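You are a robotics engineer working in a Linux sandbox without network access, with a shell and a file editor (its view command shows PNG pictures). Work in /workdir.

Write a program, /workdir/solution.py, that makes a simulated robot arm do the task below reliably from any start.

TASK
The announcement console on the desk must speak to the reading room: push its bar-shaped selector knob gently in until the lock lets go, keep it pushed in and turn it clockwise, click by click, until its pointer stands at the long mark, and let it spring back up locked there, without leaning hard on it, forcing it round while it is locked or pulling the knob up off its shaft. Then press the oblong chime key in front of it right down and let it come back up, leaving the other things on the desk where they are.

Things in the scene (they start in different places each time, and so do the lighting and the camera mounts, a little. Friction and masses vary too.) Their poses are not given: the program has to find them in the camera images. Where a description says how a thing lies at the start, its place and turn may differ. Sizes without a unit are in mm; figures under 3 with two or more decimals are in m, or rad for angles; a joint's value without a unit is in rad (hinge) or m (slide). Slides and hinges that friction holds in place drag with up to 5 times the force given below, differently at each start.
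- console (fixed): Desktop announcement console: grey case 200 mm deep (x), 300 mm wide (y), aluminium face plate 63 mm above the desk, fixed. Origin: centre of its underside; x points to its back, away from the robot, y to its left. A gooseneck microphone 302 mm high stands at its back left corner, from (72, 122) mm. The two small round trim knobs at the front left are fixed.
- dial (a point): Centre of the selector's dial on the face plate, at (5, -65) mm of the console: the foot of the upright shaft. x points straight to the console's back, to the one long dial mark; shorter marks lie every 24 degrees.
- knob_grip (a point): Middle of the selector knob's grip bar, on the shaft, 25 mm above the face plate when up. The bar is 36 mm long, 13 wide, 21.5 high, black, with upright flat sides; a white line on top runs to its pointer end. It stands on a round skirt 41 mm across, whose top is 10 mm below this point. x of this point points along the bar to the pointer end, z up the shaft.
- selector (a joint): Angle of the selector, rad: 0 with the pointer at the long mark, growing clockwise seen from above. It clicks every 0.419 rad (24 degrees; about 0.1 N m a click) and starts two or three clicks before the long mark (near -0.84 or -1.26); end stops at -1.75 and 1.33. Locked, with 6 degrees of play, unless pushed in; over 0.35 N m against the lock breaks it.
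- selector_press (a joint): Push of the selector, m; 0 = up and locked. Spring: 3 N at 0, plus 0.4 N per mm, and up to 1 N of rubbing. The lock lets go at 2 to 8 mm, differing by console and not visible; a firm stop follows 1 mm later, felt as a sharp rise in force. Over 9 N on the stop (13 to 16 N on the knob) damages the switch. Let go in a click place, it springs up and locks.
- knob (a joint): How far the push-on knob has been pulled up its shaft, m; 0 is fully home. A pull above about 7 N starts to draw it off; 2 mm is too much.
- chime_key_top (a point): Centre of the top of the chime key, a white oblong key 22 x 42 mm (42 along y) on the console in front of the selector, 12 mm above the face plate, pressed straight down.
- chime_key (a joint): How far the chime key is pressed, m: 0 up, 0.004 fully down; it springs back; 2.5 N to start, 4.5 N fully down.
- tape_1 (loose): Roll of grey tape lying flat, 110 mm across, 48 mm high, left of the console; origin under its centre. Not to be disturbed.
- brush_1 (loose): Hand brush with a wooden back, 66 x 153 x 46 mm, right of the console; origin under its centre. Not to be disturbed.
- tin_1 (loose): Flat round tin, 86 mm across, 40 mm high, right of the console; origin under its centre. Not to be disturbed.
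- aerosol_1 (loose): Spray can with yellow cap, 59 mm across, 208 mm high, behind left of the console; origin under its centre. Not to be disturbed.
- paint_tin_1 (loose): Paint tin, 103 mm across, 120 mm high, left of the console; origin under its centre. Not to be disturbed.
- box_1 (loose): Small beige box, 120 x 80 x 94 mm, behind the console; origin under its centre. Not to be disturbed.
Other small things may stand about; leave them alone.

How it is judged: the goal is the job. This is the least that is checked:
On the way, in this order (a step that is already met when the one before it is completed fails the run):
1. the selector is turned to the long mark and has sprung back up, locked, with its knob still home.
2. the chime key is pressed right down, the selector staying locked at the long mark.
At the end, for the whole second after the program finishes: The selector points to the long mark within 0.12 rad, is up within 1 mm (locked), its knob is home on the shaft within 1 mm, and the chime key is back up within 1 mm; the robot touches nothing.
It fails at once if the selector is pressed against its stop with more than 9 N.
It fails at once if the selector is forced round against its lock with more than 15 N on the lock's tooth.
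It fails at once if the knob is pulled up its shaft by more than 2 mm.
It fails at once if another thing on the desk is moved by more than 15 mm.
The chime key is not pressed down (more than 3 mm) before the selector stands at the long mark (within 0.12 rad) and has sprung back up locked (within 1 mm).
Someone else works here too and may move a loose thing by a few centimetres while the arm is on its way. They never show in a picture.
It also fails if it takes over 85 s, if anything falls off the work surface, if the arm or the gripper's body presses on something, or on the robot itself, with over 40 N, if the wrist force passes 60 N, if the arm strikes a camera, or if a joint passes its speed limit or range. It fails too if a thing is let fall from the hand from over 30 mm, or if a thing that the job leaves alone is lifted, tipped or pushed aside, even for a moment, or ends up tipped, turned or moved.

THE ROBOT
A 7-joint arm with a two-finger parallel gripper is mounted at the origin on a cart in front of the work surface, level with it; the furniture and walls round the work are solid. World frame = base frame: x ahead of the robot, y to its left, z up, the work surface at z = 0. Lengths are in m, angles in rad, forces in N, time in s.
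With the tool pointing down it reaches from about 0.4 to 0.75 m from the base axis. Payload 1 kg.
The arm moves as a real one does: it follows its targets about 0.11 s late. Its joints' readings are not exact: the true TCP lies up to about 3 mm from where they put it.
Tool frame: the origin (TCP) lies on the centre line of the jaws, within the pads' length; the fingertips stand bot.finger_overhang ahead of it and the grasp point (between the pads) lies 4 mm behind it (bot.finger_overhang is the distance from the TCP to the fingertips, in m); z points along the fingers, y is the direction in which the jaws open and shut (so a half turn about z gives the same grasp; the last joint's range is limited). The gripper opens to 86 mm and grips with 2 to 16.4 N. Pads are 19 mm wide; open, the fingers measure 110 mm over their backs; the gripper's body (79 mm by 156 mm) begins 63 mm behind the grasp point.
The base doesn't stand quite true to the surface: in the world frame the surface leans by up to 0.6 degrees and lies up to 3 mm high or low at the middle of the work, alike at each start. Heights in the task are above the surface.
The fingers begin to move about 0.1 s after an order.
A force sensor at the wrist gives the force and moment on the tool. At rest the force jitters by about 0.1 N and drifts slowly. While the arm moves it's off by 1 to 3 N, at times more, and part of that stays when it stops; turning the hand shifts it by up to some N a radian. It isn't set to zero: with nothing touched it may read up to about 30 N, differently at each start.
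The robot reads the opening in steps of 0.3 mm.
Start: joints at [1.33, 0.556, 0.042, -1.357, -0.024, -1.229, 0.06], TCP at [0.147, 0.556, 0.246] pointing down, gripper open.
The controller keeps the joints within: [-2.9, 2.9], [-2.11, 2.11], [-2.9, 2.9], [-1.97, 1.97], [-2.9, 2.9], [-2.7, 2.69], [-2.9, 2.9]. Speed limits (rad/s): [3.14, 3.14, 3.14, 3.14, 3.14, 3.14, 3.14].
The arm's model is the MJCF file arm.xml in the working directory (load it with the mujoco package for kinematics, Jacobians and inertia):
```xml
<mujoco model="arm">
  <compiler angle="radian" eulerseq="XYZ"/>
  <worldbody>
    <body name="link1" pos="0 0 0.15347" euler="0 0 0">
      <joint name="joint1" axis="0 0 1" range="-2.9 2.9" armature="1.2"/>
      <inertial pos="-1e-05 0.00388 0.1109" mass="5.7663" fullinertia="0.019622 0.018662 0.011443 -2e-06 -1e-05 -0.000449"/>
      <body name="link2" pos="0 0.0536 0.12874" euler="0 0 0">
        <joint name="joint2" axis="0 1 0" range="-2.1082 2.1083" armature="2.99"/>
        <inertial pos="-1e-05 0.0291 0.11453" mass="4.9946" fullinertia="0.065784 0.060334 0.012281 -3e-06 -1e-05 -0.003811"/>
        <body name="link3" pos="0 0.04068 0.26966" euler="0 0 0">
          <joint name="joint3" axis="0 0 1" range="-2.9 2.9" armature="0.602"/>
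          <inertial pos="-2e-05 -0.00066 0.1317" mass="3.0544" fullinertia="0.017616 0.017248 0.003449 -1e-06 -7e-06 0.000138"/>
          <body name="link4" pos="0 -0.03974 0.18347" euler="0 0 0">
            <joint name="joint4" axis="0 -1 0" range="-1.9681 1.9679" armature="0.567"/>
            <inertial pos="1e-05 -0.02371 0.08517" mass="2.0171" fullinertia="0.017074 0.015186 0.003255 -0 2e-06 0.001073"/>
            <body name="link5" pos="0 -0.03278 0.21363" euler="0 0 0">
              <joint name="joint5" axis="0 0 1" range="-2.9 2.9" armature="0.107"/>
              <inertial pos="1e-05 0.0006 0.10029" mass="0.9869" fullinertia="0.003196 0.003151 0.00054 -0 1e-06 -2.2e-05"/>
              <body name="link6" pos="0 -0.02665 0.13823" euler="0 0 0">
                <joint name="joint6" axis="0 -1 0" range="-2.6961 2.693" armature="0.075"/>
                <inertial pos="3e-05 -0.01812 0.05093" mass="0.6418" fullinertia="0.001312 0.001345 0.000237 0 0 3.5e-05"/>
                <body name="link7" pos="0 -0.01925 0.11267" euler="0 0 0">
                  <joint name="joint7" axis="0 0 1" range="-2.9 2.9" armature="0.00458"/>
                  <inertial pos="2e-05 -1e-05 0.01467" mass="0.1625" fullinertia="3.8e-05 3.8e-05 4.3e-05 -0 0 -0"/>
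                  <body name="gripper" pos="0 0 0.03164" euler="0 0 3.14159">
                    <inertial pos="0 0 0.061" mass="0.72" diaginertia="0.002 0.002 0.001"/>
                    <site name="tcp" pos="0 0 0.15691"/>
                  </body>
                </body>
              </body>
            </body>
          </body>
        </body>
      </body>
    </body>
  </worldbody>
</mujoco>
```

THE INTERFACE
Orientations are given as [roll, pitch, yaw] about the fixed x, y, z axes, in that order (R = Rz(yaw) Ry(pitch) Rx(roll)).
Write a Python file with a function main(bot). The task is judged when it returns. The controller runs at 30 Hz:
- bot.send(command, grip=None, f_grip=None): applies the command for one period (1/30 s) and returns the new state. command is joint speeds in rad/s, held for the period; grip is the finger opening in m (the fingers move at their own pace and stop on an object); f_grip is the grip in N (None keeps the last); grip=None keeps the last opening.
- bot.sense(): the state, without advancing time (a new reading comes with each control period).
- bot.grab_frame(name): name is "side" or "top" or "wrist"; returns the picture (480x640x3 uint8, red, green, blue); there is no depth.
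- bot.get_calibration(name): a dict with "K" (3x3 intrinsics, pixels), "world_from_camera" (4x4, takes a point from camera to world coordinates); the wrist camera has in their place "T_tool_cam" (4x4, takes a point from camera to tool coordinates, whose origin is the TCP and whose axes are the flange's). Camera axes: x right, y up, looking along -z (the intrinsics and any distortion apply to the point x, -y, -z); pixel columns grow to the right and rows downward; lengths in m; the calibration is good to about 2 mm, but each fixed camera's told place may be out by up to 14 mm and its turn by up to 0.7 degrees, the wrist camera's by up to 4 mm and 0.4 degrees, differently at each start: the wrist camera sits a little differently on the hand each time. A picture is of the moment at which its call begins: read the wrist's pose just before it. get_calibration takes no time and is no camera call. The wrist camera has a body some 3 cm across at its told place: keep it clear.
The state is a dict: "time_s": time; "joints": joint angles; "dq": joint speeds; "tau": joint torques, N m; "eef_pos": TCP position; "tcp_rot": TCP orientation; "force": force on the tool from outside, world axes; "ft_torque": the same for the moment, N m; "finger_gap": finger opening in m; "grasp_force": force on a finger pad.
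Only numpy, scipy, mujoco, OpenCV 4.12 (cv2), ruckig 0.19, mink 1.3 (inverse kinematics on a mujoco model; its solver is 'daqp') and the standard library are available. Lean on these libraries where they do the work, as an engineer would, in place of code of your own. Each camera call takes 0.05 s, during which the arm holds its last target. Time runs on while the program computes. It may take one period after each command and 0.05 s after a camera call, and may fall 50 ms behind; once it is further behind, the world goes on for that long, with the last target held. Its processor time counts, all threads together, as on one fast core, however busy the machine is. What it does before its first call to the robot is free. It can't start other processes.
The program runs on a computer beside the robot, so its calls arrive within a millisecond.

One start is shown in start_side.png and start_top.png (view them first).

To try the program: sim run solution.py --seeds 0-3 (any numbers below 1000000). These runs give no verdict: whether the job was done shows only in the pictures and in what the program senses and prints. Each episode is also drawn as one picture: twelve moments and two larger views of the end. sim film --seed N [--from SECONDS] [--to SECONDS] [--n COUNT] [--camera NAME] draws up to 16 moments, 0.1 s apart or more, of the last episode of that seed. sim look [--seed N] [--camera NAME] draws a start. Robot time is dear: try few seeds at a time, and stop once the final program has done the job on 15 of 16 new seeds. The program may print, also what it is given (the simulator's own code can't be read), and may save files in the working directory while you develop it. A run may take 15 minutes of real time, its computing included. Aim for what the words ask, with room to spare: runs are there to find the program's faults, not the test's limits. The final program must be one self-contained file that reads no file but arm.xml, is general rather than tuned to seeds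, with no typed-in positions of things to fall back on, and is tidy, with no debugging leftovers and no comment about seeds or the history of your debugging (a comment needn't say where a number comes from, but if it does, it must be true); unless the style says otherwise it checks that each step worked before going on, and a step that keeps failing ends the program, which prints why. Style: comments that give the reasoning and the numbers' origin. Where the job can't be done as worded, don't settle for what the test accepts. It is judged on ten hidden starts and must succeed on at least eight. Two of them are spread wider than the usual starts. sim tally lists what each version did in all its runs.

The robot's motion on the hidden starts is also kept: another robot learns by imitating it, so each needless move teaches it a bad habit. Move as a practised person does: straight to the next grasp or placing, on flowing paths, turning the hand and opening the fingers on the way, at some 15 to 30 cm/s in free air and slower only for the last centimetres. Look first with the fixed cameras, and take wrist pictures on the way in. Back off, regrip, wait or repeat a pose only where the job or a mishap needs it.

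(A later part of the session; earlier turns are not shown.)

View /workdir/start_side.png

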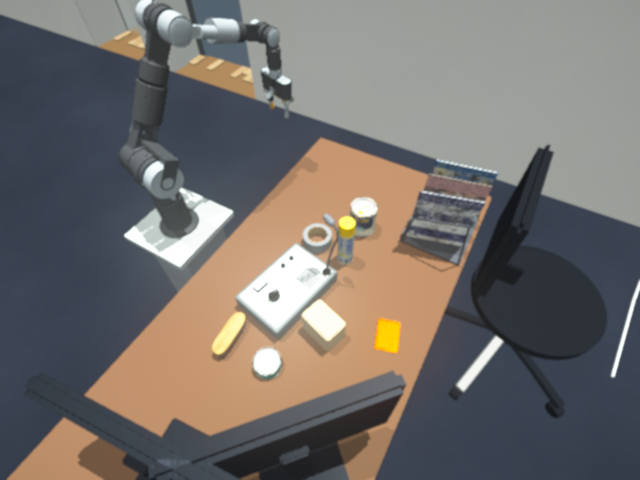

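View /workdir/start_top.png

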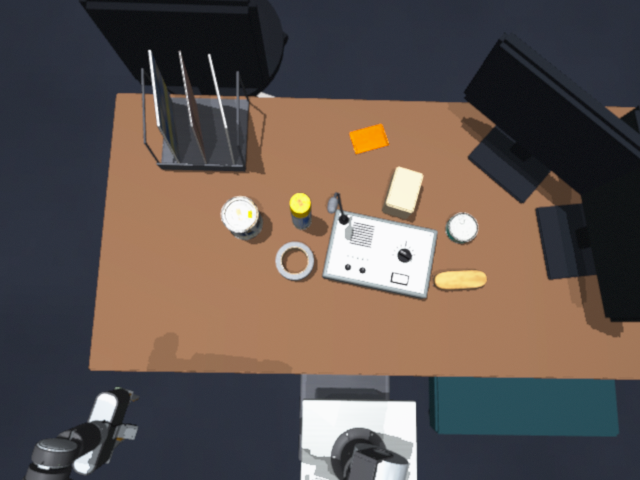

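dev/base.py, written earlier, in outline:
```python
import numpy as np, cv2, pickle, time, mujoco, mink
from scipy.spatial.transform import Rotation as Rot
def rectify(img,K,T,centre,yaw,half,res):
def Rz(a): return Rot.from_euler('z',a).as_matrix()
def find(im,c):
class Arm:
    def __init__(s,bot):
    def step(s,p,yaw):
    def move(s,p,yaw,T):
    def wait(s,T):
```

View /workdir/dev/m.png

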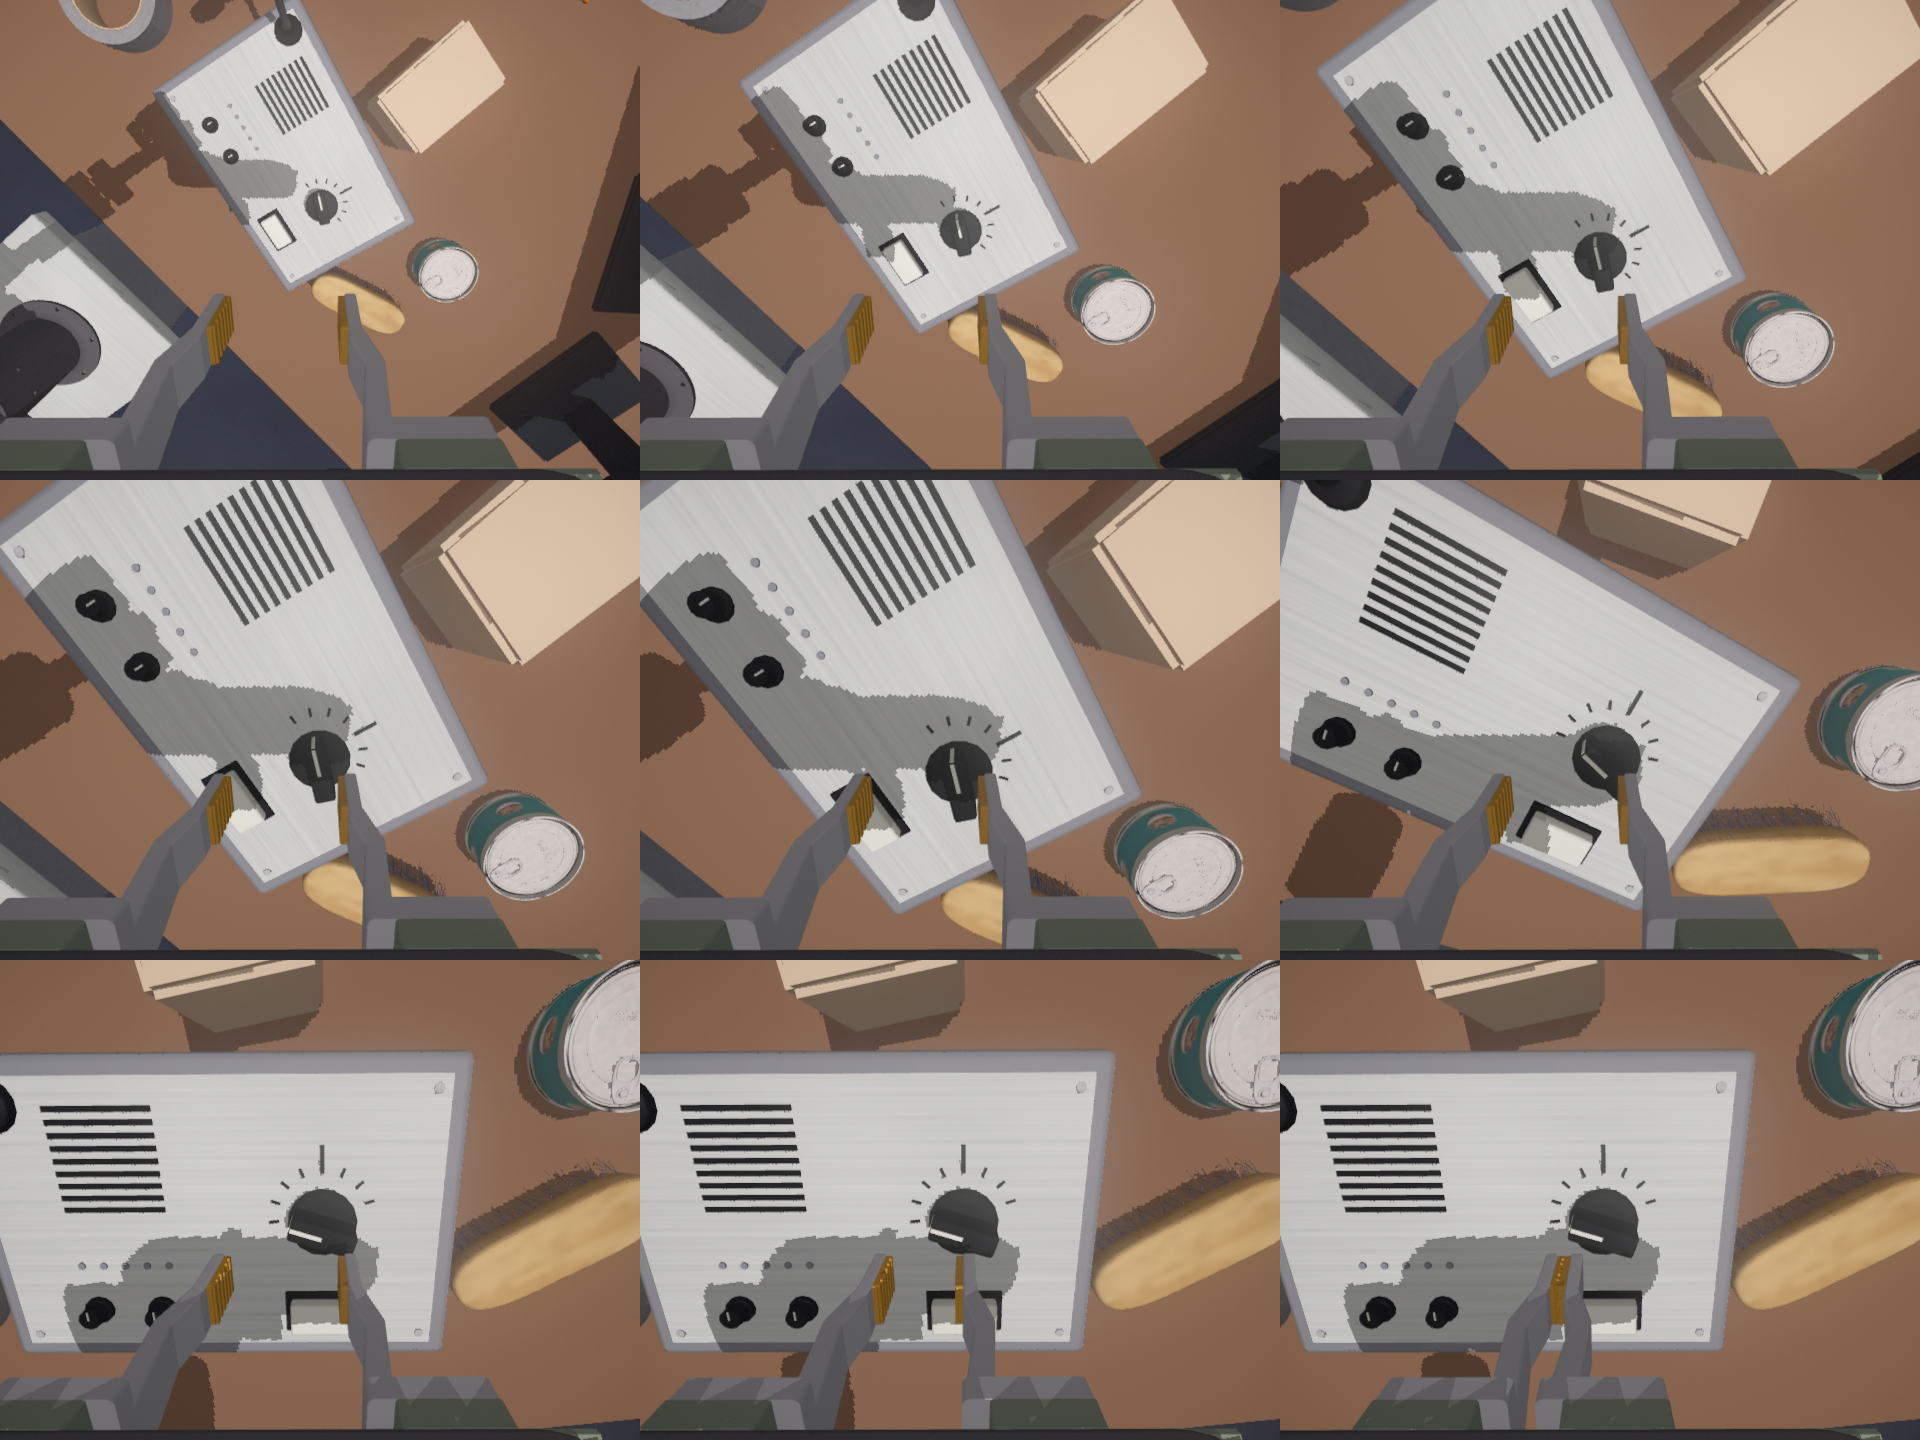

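```bash
cd /workdir; mkdir -p dev/wr; for s in $(seq 1 32); do f=$(sim look --seed $s --camera wrist | awk '{print $2}'); mv $f dev/wr/$s.png; done
cat > dev/v2.py <<'E'
import sys; sys.path.insert(0,'dev')
from base import *
d=pickle.load(open('dev/p1_492.pkl','rb')); cal=d['cal']['wrist']
def pose(s):
    T=np.eye(4); T[:3,:3]=Rot.from_euler('xyz',s['tcp_rot']).as_matrix(); T[:3,3]=s['eef_pos']; return T
k=d['c']+Rz(d['y'])@[.005,-.065,0]
o=[rectify(d['pics'][i][1],cal['K'],pose(d['pics'][i][0])@cal['T_tool_cam'],d['c'],d['y'],.16,.0005)[0][...,::-1] for i in (2,3,4,6,7,8)]
cv2.imwrite('dev/m.png',np.vstack([np.hstack(o[:3]),np.hstack(o[3:])]))
o=[]
for s in range(1,17):
    im=cv2.imread(f'dev/wr/{s}.png'); o.append(cv2.resize(np.hstack([im[275:385,145:220],im[275:385,350:425]]),None,fx=3,fy=3,interpolation=cv2.INTER_NEAREST))
cv2.imwrite('dev/z.png',np.vstack([np.hstack(o[i:i+4]) for i in range(0,16,4)]))
E
python dev/v2.py
```

View /workdir/dev/m.png

View /workdir/dev/z.png

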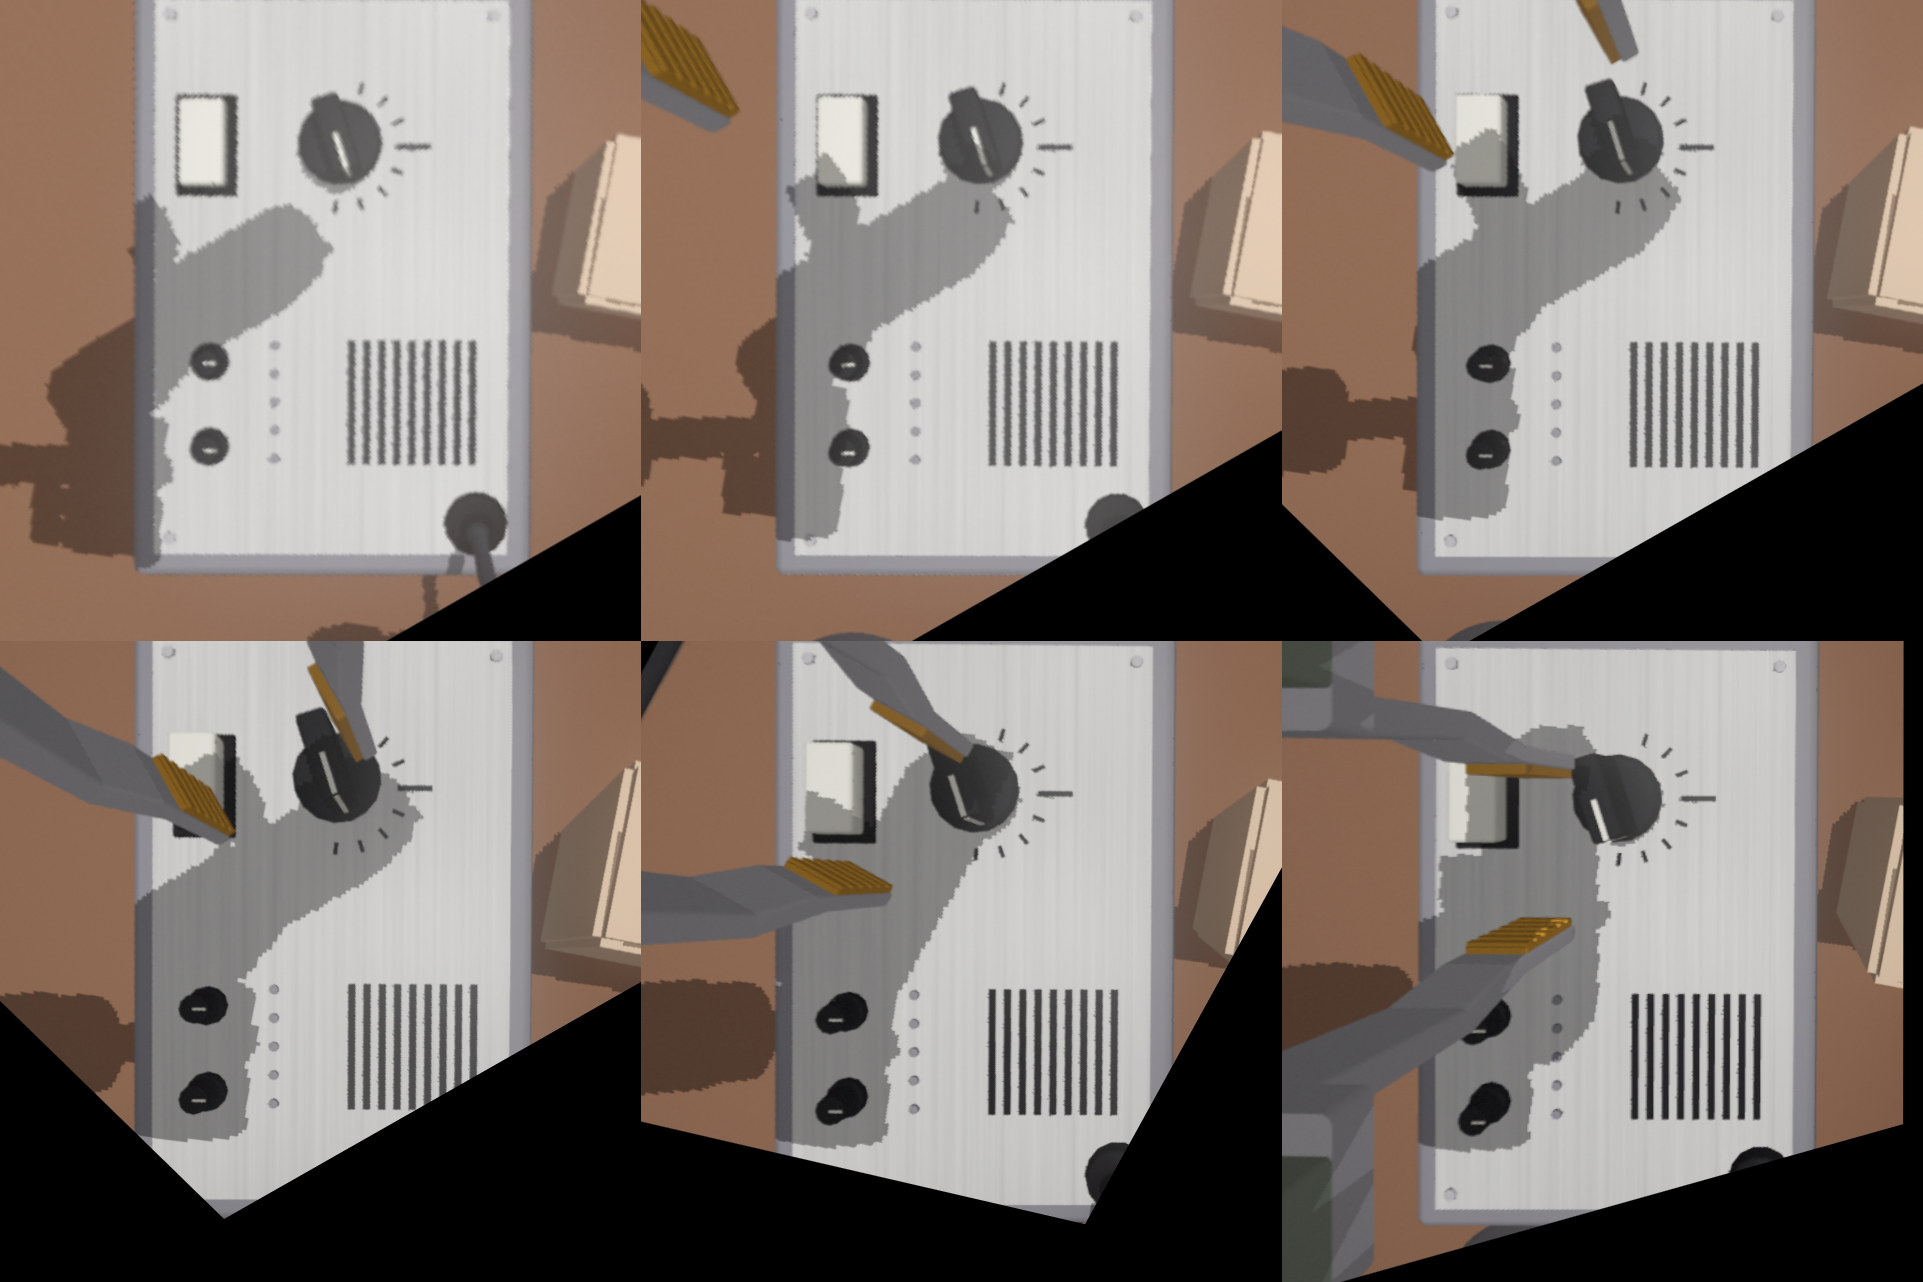

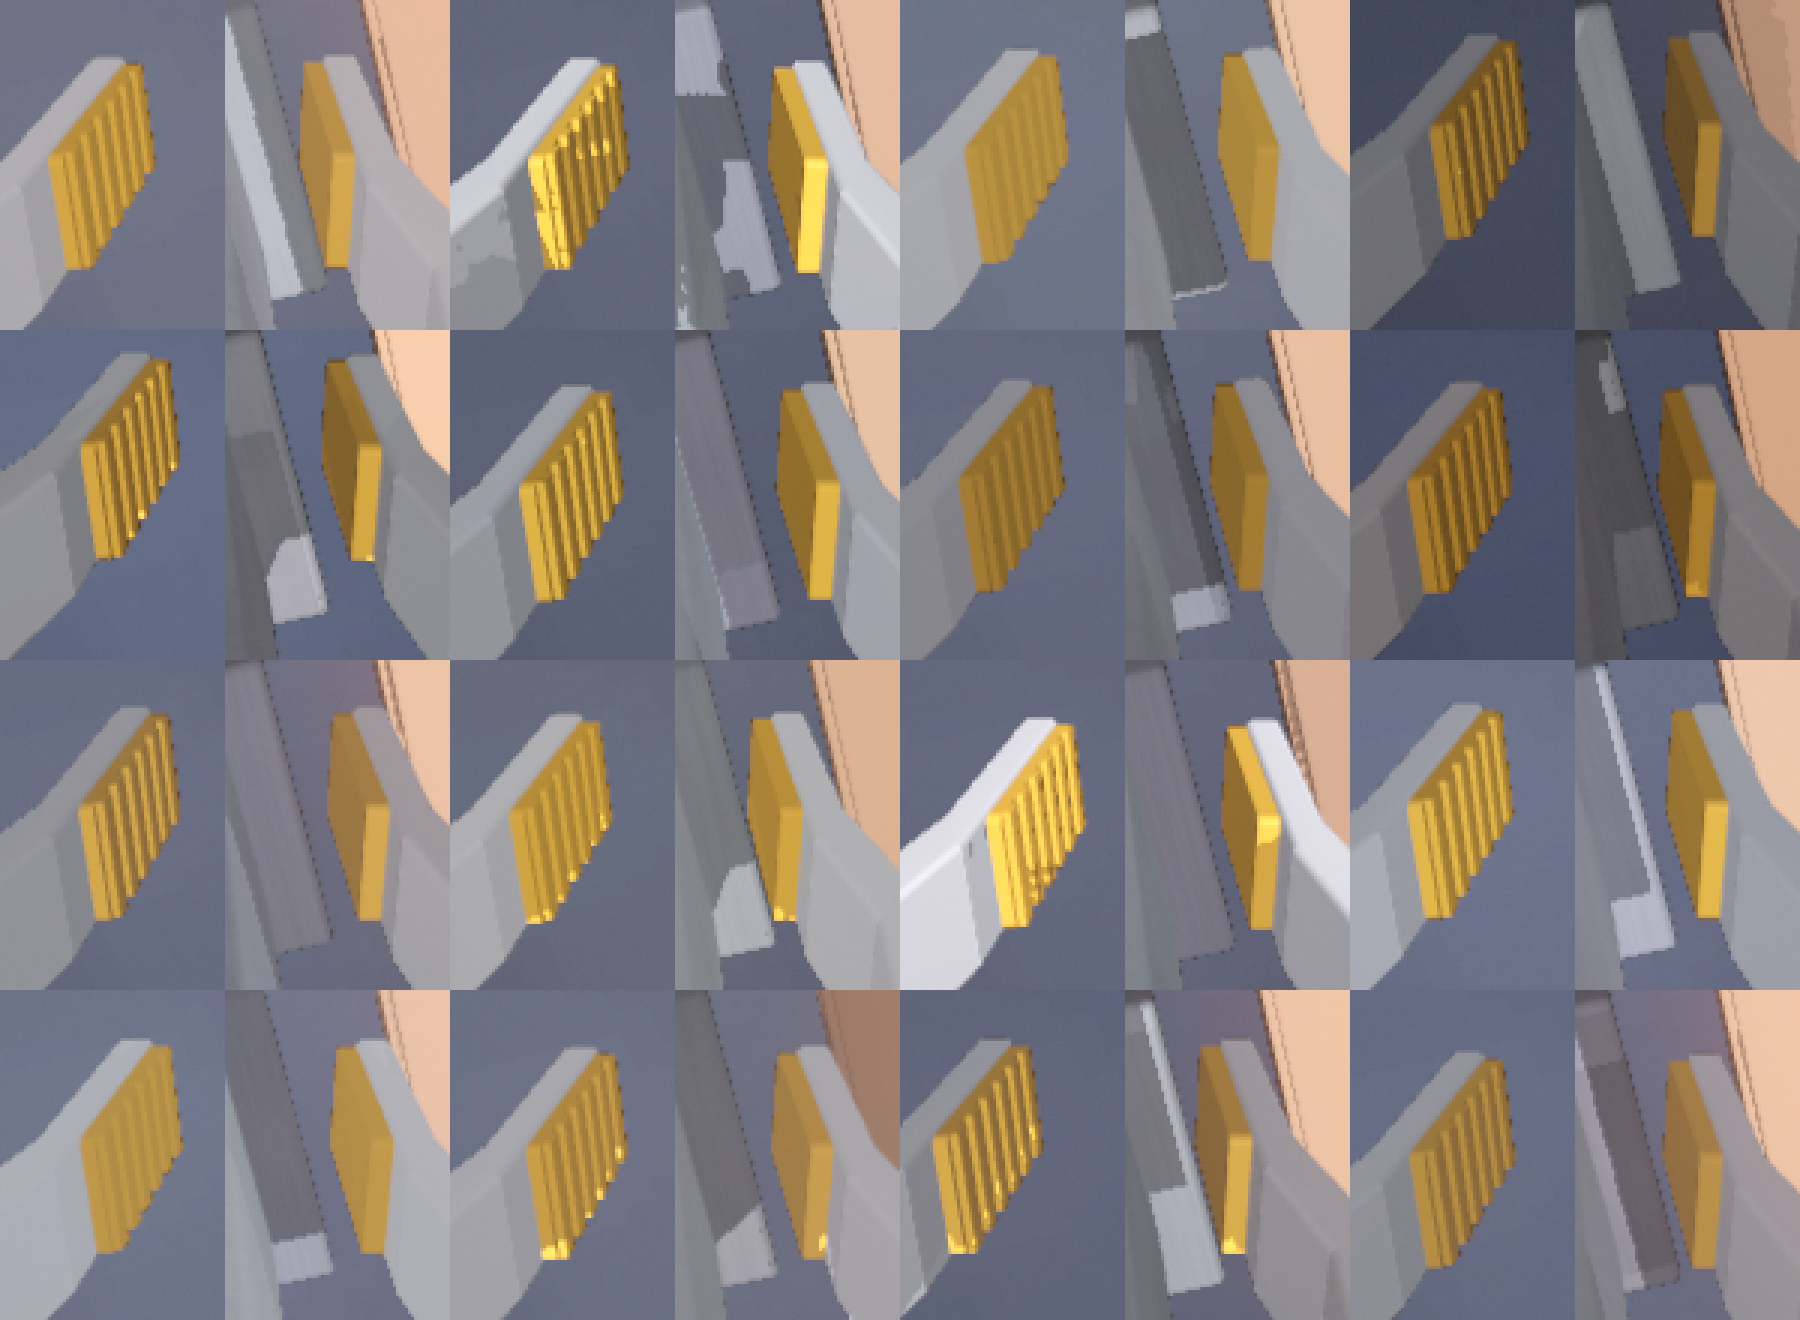

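```bash
cd /workdir; cat > dev/v3.py <<'E'
import sys; sys.path.insert(0,'dev')
from base import *
from scipy.optimize import least_squares
from scipy import ndimage
np.set_printoptions(precision=2,suppress=True,linewidth=200)
d=pickle.load(open('dev/p1_492.pkl','rb')); cal=d['cal']['wrist'];K=cal['K'];TC=cal['T_tool_cam']
def pose(s):
    T=np.eye(4); T[:3,:3]=Rot.from_euler('xyz',s['tcp_rot']).as_matrix(); T[:3,3]=s['eef_pos']; return T
def X(v):
    T=np.eye(4); T[:3,:3]=Rot.from_rotvec(v[3:6]).as_matrix(); T[:3,3]=v[:3]; return T
def proj(T,P,K=K):
    c=(P-T[:3,3])@T[:3,:3]*[1,-1,-1]@K.T; return c[:,:2]/c[:,2:]
k=d['c']+Rz(d['y'])@[.0095,-.086,0]
a=np.radians(24*np.array([-3,-2,-1,1,2,3,4]))
M=np.vstack([np.c_[np.cos(a),np.sin(a)]*.031,[[.037,0]],np.c_[.006+.0075*np.arange(9),np.full(9,.128)],np.c_[np.full(5,-.033),.1+.014*np.arange(5)]])
obs=[]
for s,im in d['pics'][2:10]:
    T=pose(s)@TC
    r,A=rectify(cv2.cvtColor(im,cv2.COLOR_RGB2GRAY),K,T,k,d['y'],.18,.0005)
    bg=cv2.morphologyEx(r,cv2.MORPH_CLOSE,np.ones((15,15))); dk=1-r/np.maximum(bg,1.)
    n,l,st,c=cv2.connectedComponentsWithStats((dk>.17).astype(np.uint8))
    c=np.array(ndimage.center_of_mass(dk,l,range(n)))[:,::-1][st[:,4]>15]
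    P=(c-360)*.0005
    sh=max((p-M[7] for p in P if np.linalg.norm(p-M[7])<.012),key=lambda t:(np.linalg.norm(P[:,None]-M-t,axis=2).min(0)<.002).sum())
    D=np.linalg.norm(P[:,None]-M-sh,axis=2); ok=D.min(0)<.003
    obs.append((pose(s),np.where(ok)[0],proj(T,(np.c_[c,np.ones(len(c))]@A.T)[D.argmin(0)[ok],:3]))); print(ok.sum())
def model(m): return np.c_[np.vstack([np.c_[np.cos(a),np.sin(a)]*m[0],[[m[1],0]],np.c_[m[2]+m[3]*np.arange(9),np.full(9,m[4])],np.c_[np.full(5,m[5]),m[6]+m[7]*np.arange(5)]]),np.r_[np.zeros(17),np.full(5,m[8])]]
for freeK in (0,1):
  def res(v):
    W=X(v[6:12]); P=model(v[12:])@W[:3,:3].T+W[:3,3]; C=TC.copy(); C[:3,3]+=v[:3]; C[:3,:3]=X(v)[:3,:3]@C[:3,:3]
    K2=K.copy(); K2[[0,1],[0,1]]*=1+v[-1]*freeK
    return np.concatenate([(proj(T@C,P[i],K2)-u).ravel() for T,i,u in obs]+[v[:3]/.003*.2,v[3:6]/.005*.2])
  r=least_squares(res,np.r_[np.zeros(6),k,0,0,d['y'],.031,.037,.006,.0075,.128,-.033,.1,.014,0,0],loss='soft_l1',f_scale=.3,x_scale=.001)
  print('rms',np.sqrt(np.mean(r.fun**2)),np.median(abs(r.fun)),'\ncam',r.x[:6]*1e3,'\ncon',r.x[6:12]*1e3,'\nlay',r.x[12:]*1e3)
  C=TC.copy(); C[:3,3]+=r.x[:3]; C[:3,:3]=X(r.x)[:3,:3]@C[:3,:3]
  if not freeK: C1=C; W=X(r.x[6:12])
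def pads(im):
    h=cv2.cvtColor(im,cv2.COLOR_RGB2HSV); m=cv2.inRange(h,(14,95,50),(35,255,255)); m[:270]=0; m[400:]=0; m[:,420:]=0
    n,l,st,c=cv2.connectedComponentsWithStats(m); o=[]
    for u in ([178,330],[385,330]):
        i=min((i for i in range(1,n) if st[i,4]>200),key=lambda i:np.linalg.norm(c[i]-u)); o+=[*c[i],st[i,4]]
    return o
U=np.array([pads(cv2.imread(f'dev/wr/{s}.png')[...,::-1].copy()) for s in range(1,33)]); print(U); print(U.mean(0),U.std(0))
def back(C,u):
    r=C[:3,:3]@(np.linalg.inv(K)@[*u,1]*[1,-1,-1]); return (C[:3,3]-r*C[0,3]/r[0])*1e3
print('mean',back(TC,U.mean(0)[:2]),back(TC,U.mean(0)[3:5])); u=pads(d['pics'][0][1]); print(u,'BA',back(C1,u[:2]),back(C1,u[3:5]))
P=np.array([back(TC,U.mean(0)[:2]),back(TC,U.mean(0)[3:5])])/1e3
for u in U:
    r=least_squares(lambda t:(proj(TC,P-t)-[u[:2],u[3:5]]).ravel(),np.zeros(3)); print(r.x*1e3,r.fun)
cv2.imwrite('dev/z.png',np.hstack([cv2.resize(d[n][180:300,270:390,::-1],None,fx=6,fy=6,interpolation=cv2.INTER_CUBIC) for n in ('top','side')]))
E
python dev/v3.py
```

View /workdir/dev/z.png

```text
22
22
22
19
19
22
22
22
rms 0.6205650320379947 0.096153839785444 
cam [ 0.92  2.89 -0.28  0.7   6.18  0.06] 
con [ 497.84  -78.72   67.66   -5.37   -4.29 -118.42] 
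lay [ 29.85  35.12   4.99   7.49 126.77 -33.1   98.67  13.99   0.06   0.  ]
rms 0.6150494047866162 0.08639036210213646 
cam [ 2.28  2.99 -0.19 -0.02  1.37 -0.49] 
con [ 497.99  -78.99   67.97   -3.78    0.14 -119.01] 
lay [ 30.36  35.71   5.07   7.58 128.53 -33.3  100.05  14.1    0.5  -15.88]
[[ 178.53  330.06 1493.    383.38  329.44  887.  ]
 [ 187.51  330.37 1409.    390.26  331.31  941.  ]
 [ 183.57  327.42 1466.    390.48  326.84  969.  ]
 [ 187.62  321.09 1370.    388.55  320.26  886.  ]
 [ 188.05  317.4  1388.    391.49  318.09  934.  ]
 [ 185.15  330.03 1499.    393.71  329.26 1011.  ]
 [ 181.78  327.33 1467.    387.4   326.85  926.  ]
 [ 181.2   328.02 1488.    386.65  328.93  920.  ]
 [ 187.86  326.69 1437.    393.78  326.85  974.  ]
 [ 181.48  328.64 1418.    382.62  327.79  866.  ]
 [ 189.87  330.2  1372.    391.23  330.44  925.  ]
 [ 181.42  325.98 1512.    390.09  325.93  980.  ]
 [ 188.37  327.6  1431.    394.91  327.85  987.  ]
 [ 186.93  329.99 1424.    391.74  329.83  960.  ]
 [ 173.78  327.75 1565.    382.29  327.99  912.  ]
 [ 182.1   332.2  1479.    388.73  332.79  931.  ]
 [ 180.52  323.1  1526.    389.4   324.1   985.  ]
 [ 184.47  333.26 1480.    391.78  333.96  989.  ]
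 [ 180.46  326.86 1432.    384.61  327.71  903.  ]
 [ 183.84  327.47 1461.    390.55  327.01  969.  ]
 [ 184.2   324.27 1476.    390.51  324.42  945.  ]
 [ 187.87  327.17 1385.    390.04  326.75  912.  ]
 [ 183.11  331.07 1537.    391.84  331.81 1019.  ]
 [ 178.35  318.07 1462.    382.41  317.47  866.  ]
 [ 179.34  330.32 1465.    383.71  329.33  904.  ]
 [ 182.7   332.86 1456.    387.71  333.65  939.  ]
 [ 191.91  323.44 1361.    394.44  323.67  941.  ]
 [ 182.17  319.73 1429.    385.03  320.03  885.  ]
 [ 184.71  333.17 1470.    390.98  331.94  969.  ]
 [ 187.09  328.56 1387.    388.72  327.89  907.  ]
 [ 190.99  320.86 1399.    396.7   322.29  982.  ]
 [ 181.87  326.44 1477.    389.11  327.04  970.  ]]
[ 184.03  327.11 1450.66  389.21  327.17  940.44] [ 3.99  4.17 50.13  3.75  4.14 40.41]
mean [  0.   -43.73 -10.81] [  0.    43.52 -10.82]
[np.float64(178.56082887700535), np.float64(330.072192513369), np.int32(1496), np.float64(383.3817567567568), np.float64(329.4560810810811), np.int32(888)] BA [  0.   -43.64 -10.23] [ 0.   44.08 -9.68]
[1.19 2.44 0.13] [ 0.   -0.34 -0.    0.34]
[ 2.5  -0.79 -1.03] [-0.    0.44  0.   -0.44]
[-0.68 -0.3   1.05] [ 0.   -0.32 -0.    0.32]
[-0.94 -0.3  -3.55] [ 0.   -0.45 -0.    0.45]
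[-3.13 -1.22 -2.33] [-0.    0.31  0.   -0.31]
[-0.32 -1.43  2.37] [ 0.   -0.42 -0.    0.42]
[-0.19  0.83  0.26] [ 0.   -0.27 -0.    0.27]
[0.44 1.12 0.34] [-0.    0.42  0.   -0.42]
[-0.44 -1.84  0.4 ] [-0.    0.05  0.   -0.05]
[ 2.09  2.3  -2.4 ] [ 0.   -0.46 -0.    0.46]
[ 2.87 -1.41 -1.98] [-0.    0.09  0.   -0.09]
[-1.84  0.1   1.96] [ 0.   -0.06 -0.    0.06]
[-0.3  -2.22  0.91] [-0.    0.09  0.   -0.09]
[ 1.27 -1.13  0.13] [ 0.   -0.11 -0.    0.11]
[-1.01  3.34  2.11] [-0.    0.09  0.   -0.09]
[1.58 0.4  1.59] [-0.    0.26  0.   -0.26]
[-2.85  0.42  1.78] [-0.    0.47  0.   -0.47]
[ 1.76 -0.79  2.13] [-0.    0.32  0.   -0.32]
[ 0.48  1.83 -0.63] [-0.    0.39  0.   -0.39]
[-0.56 -0.36  0.94] [ 0.   -0.26 -0.    0.26]
[-1.57 -0.4   0.32] [-0.    0.04  0.   -0.04]
[ 1.15 -0.77 -1.92] [ 0.   -0.24 -0.    0.24]
[ 0.32 -0.62  2.7 ] [-0.    0.34  0.   -0.34]
[-3.36  2.76 -1.94] [ 0.   -0.33 -0.    0.33]
[ 1.42  2.24 -0.16] [ 0.   -0.53 -0.    0.53]
[2.55 0.61 0.7 ] [-0.    0.36  0.   -0.36]
[-0.4  -2.62 -2.13] [-0.    0.08  0.   -0.08]
[-2.03  1.48 -2.42] [-0.    0.12  0.   -0.12]
[ 1.75 -0.6   1.37] [ 0.   -0.65 -0.    0.65]
[ 1.89 -0.28 -2.09] [ 0.   -0.37 -0.    0.37]
[-2.46 -3.1  -0.41] [-0.    0.68  0.   -0.68]
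[-0.97  0.32  1.2 ] [-0.    0.27  0.   -0.27]
```

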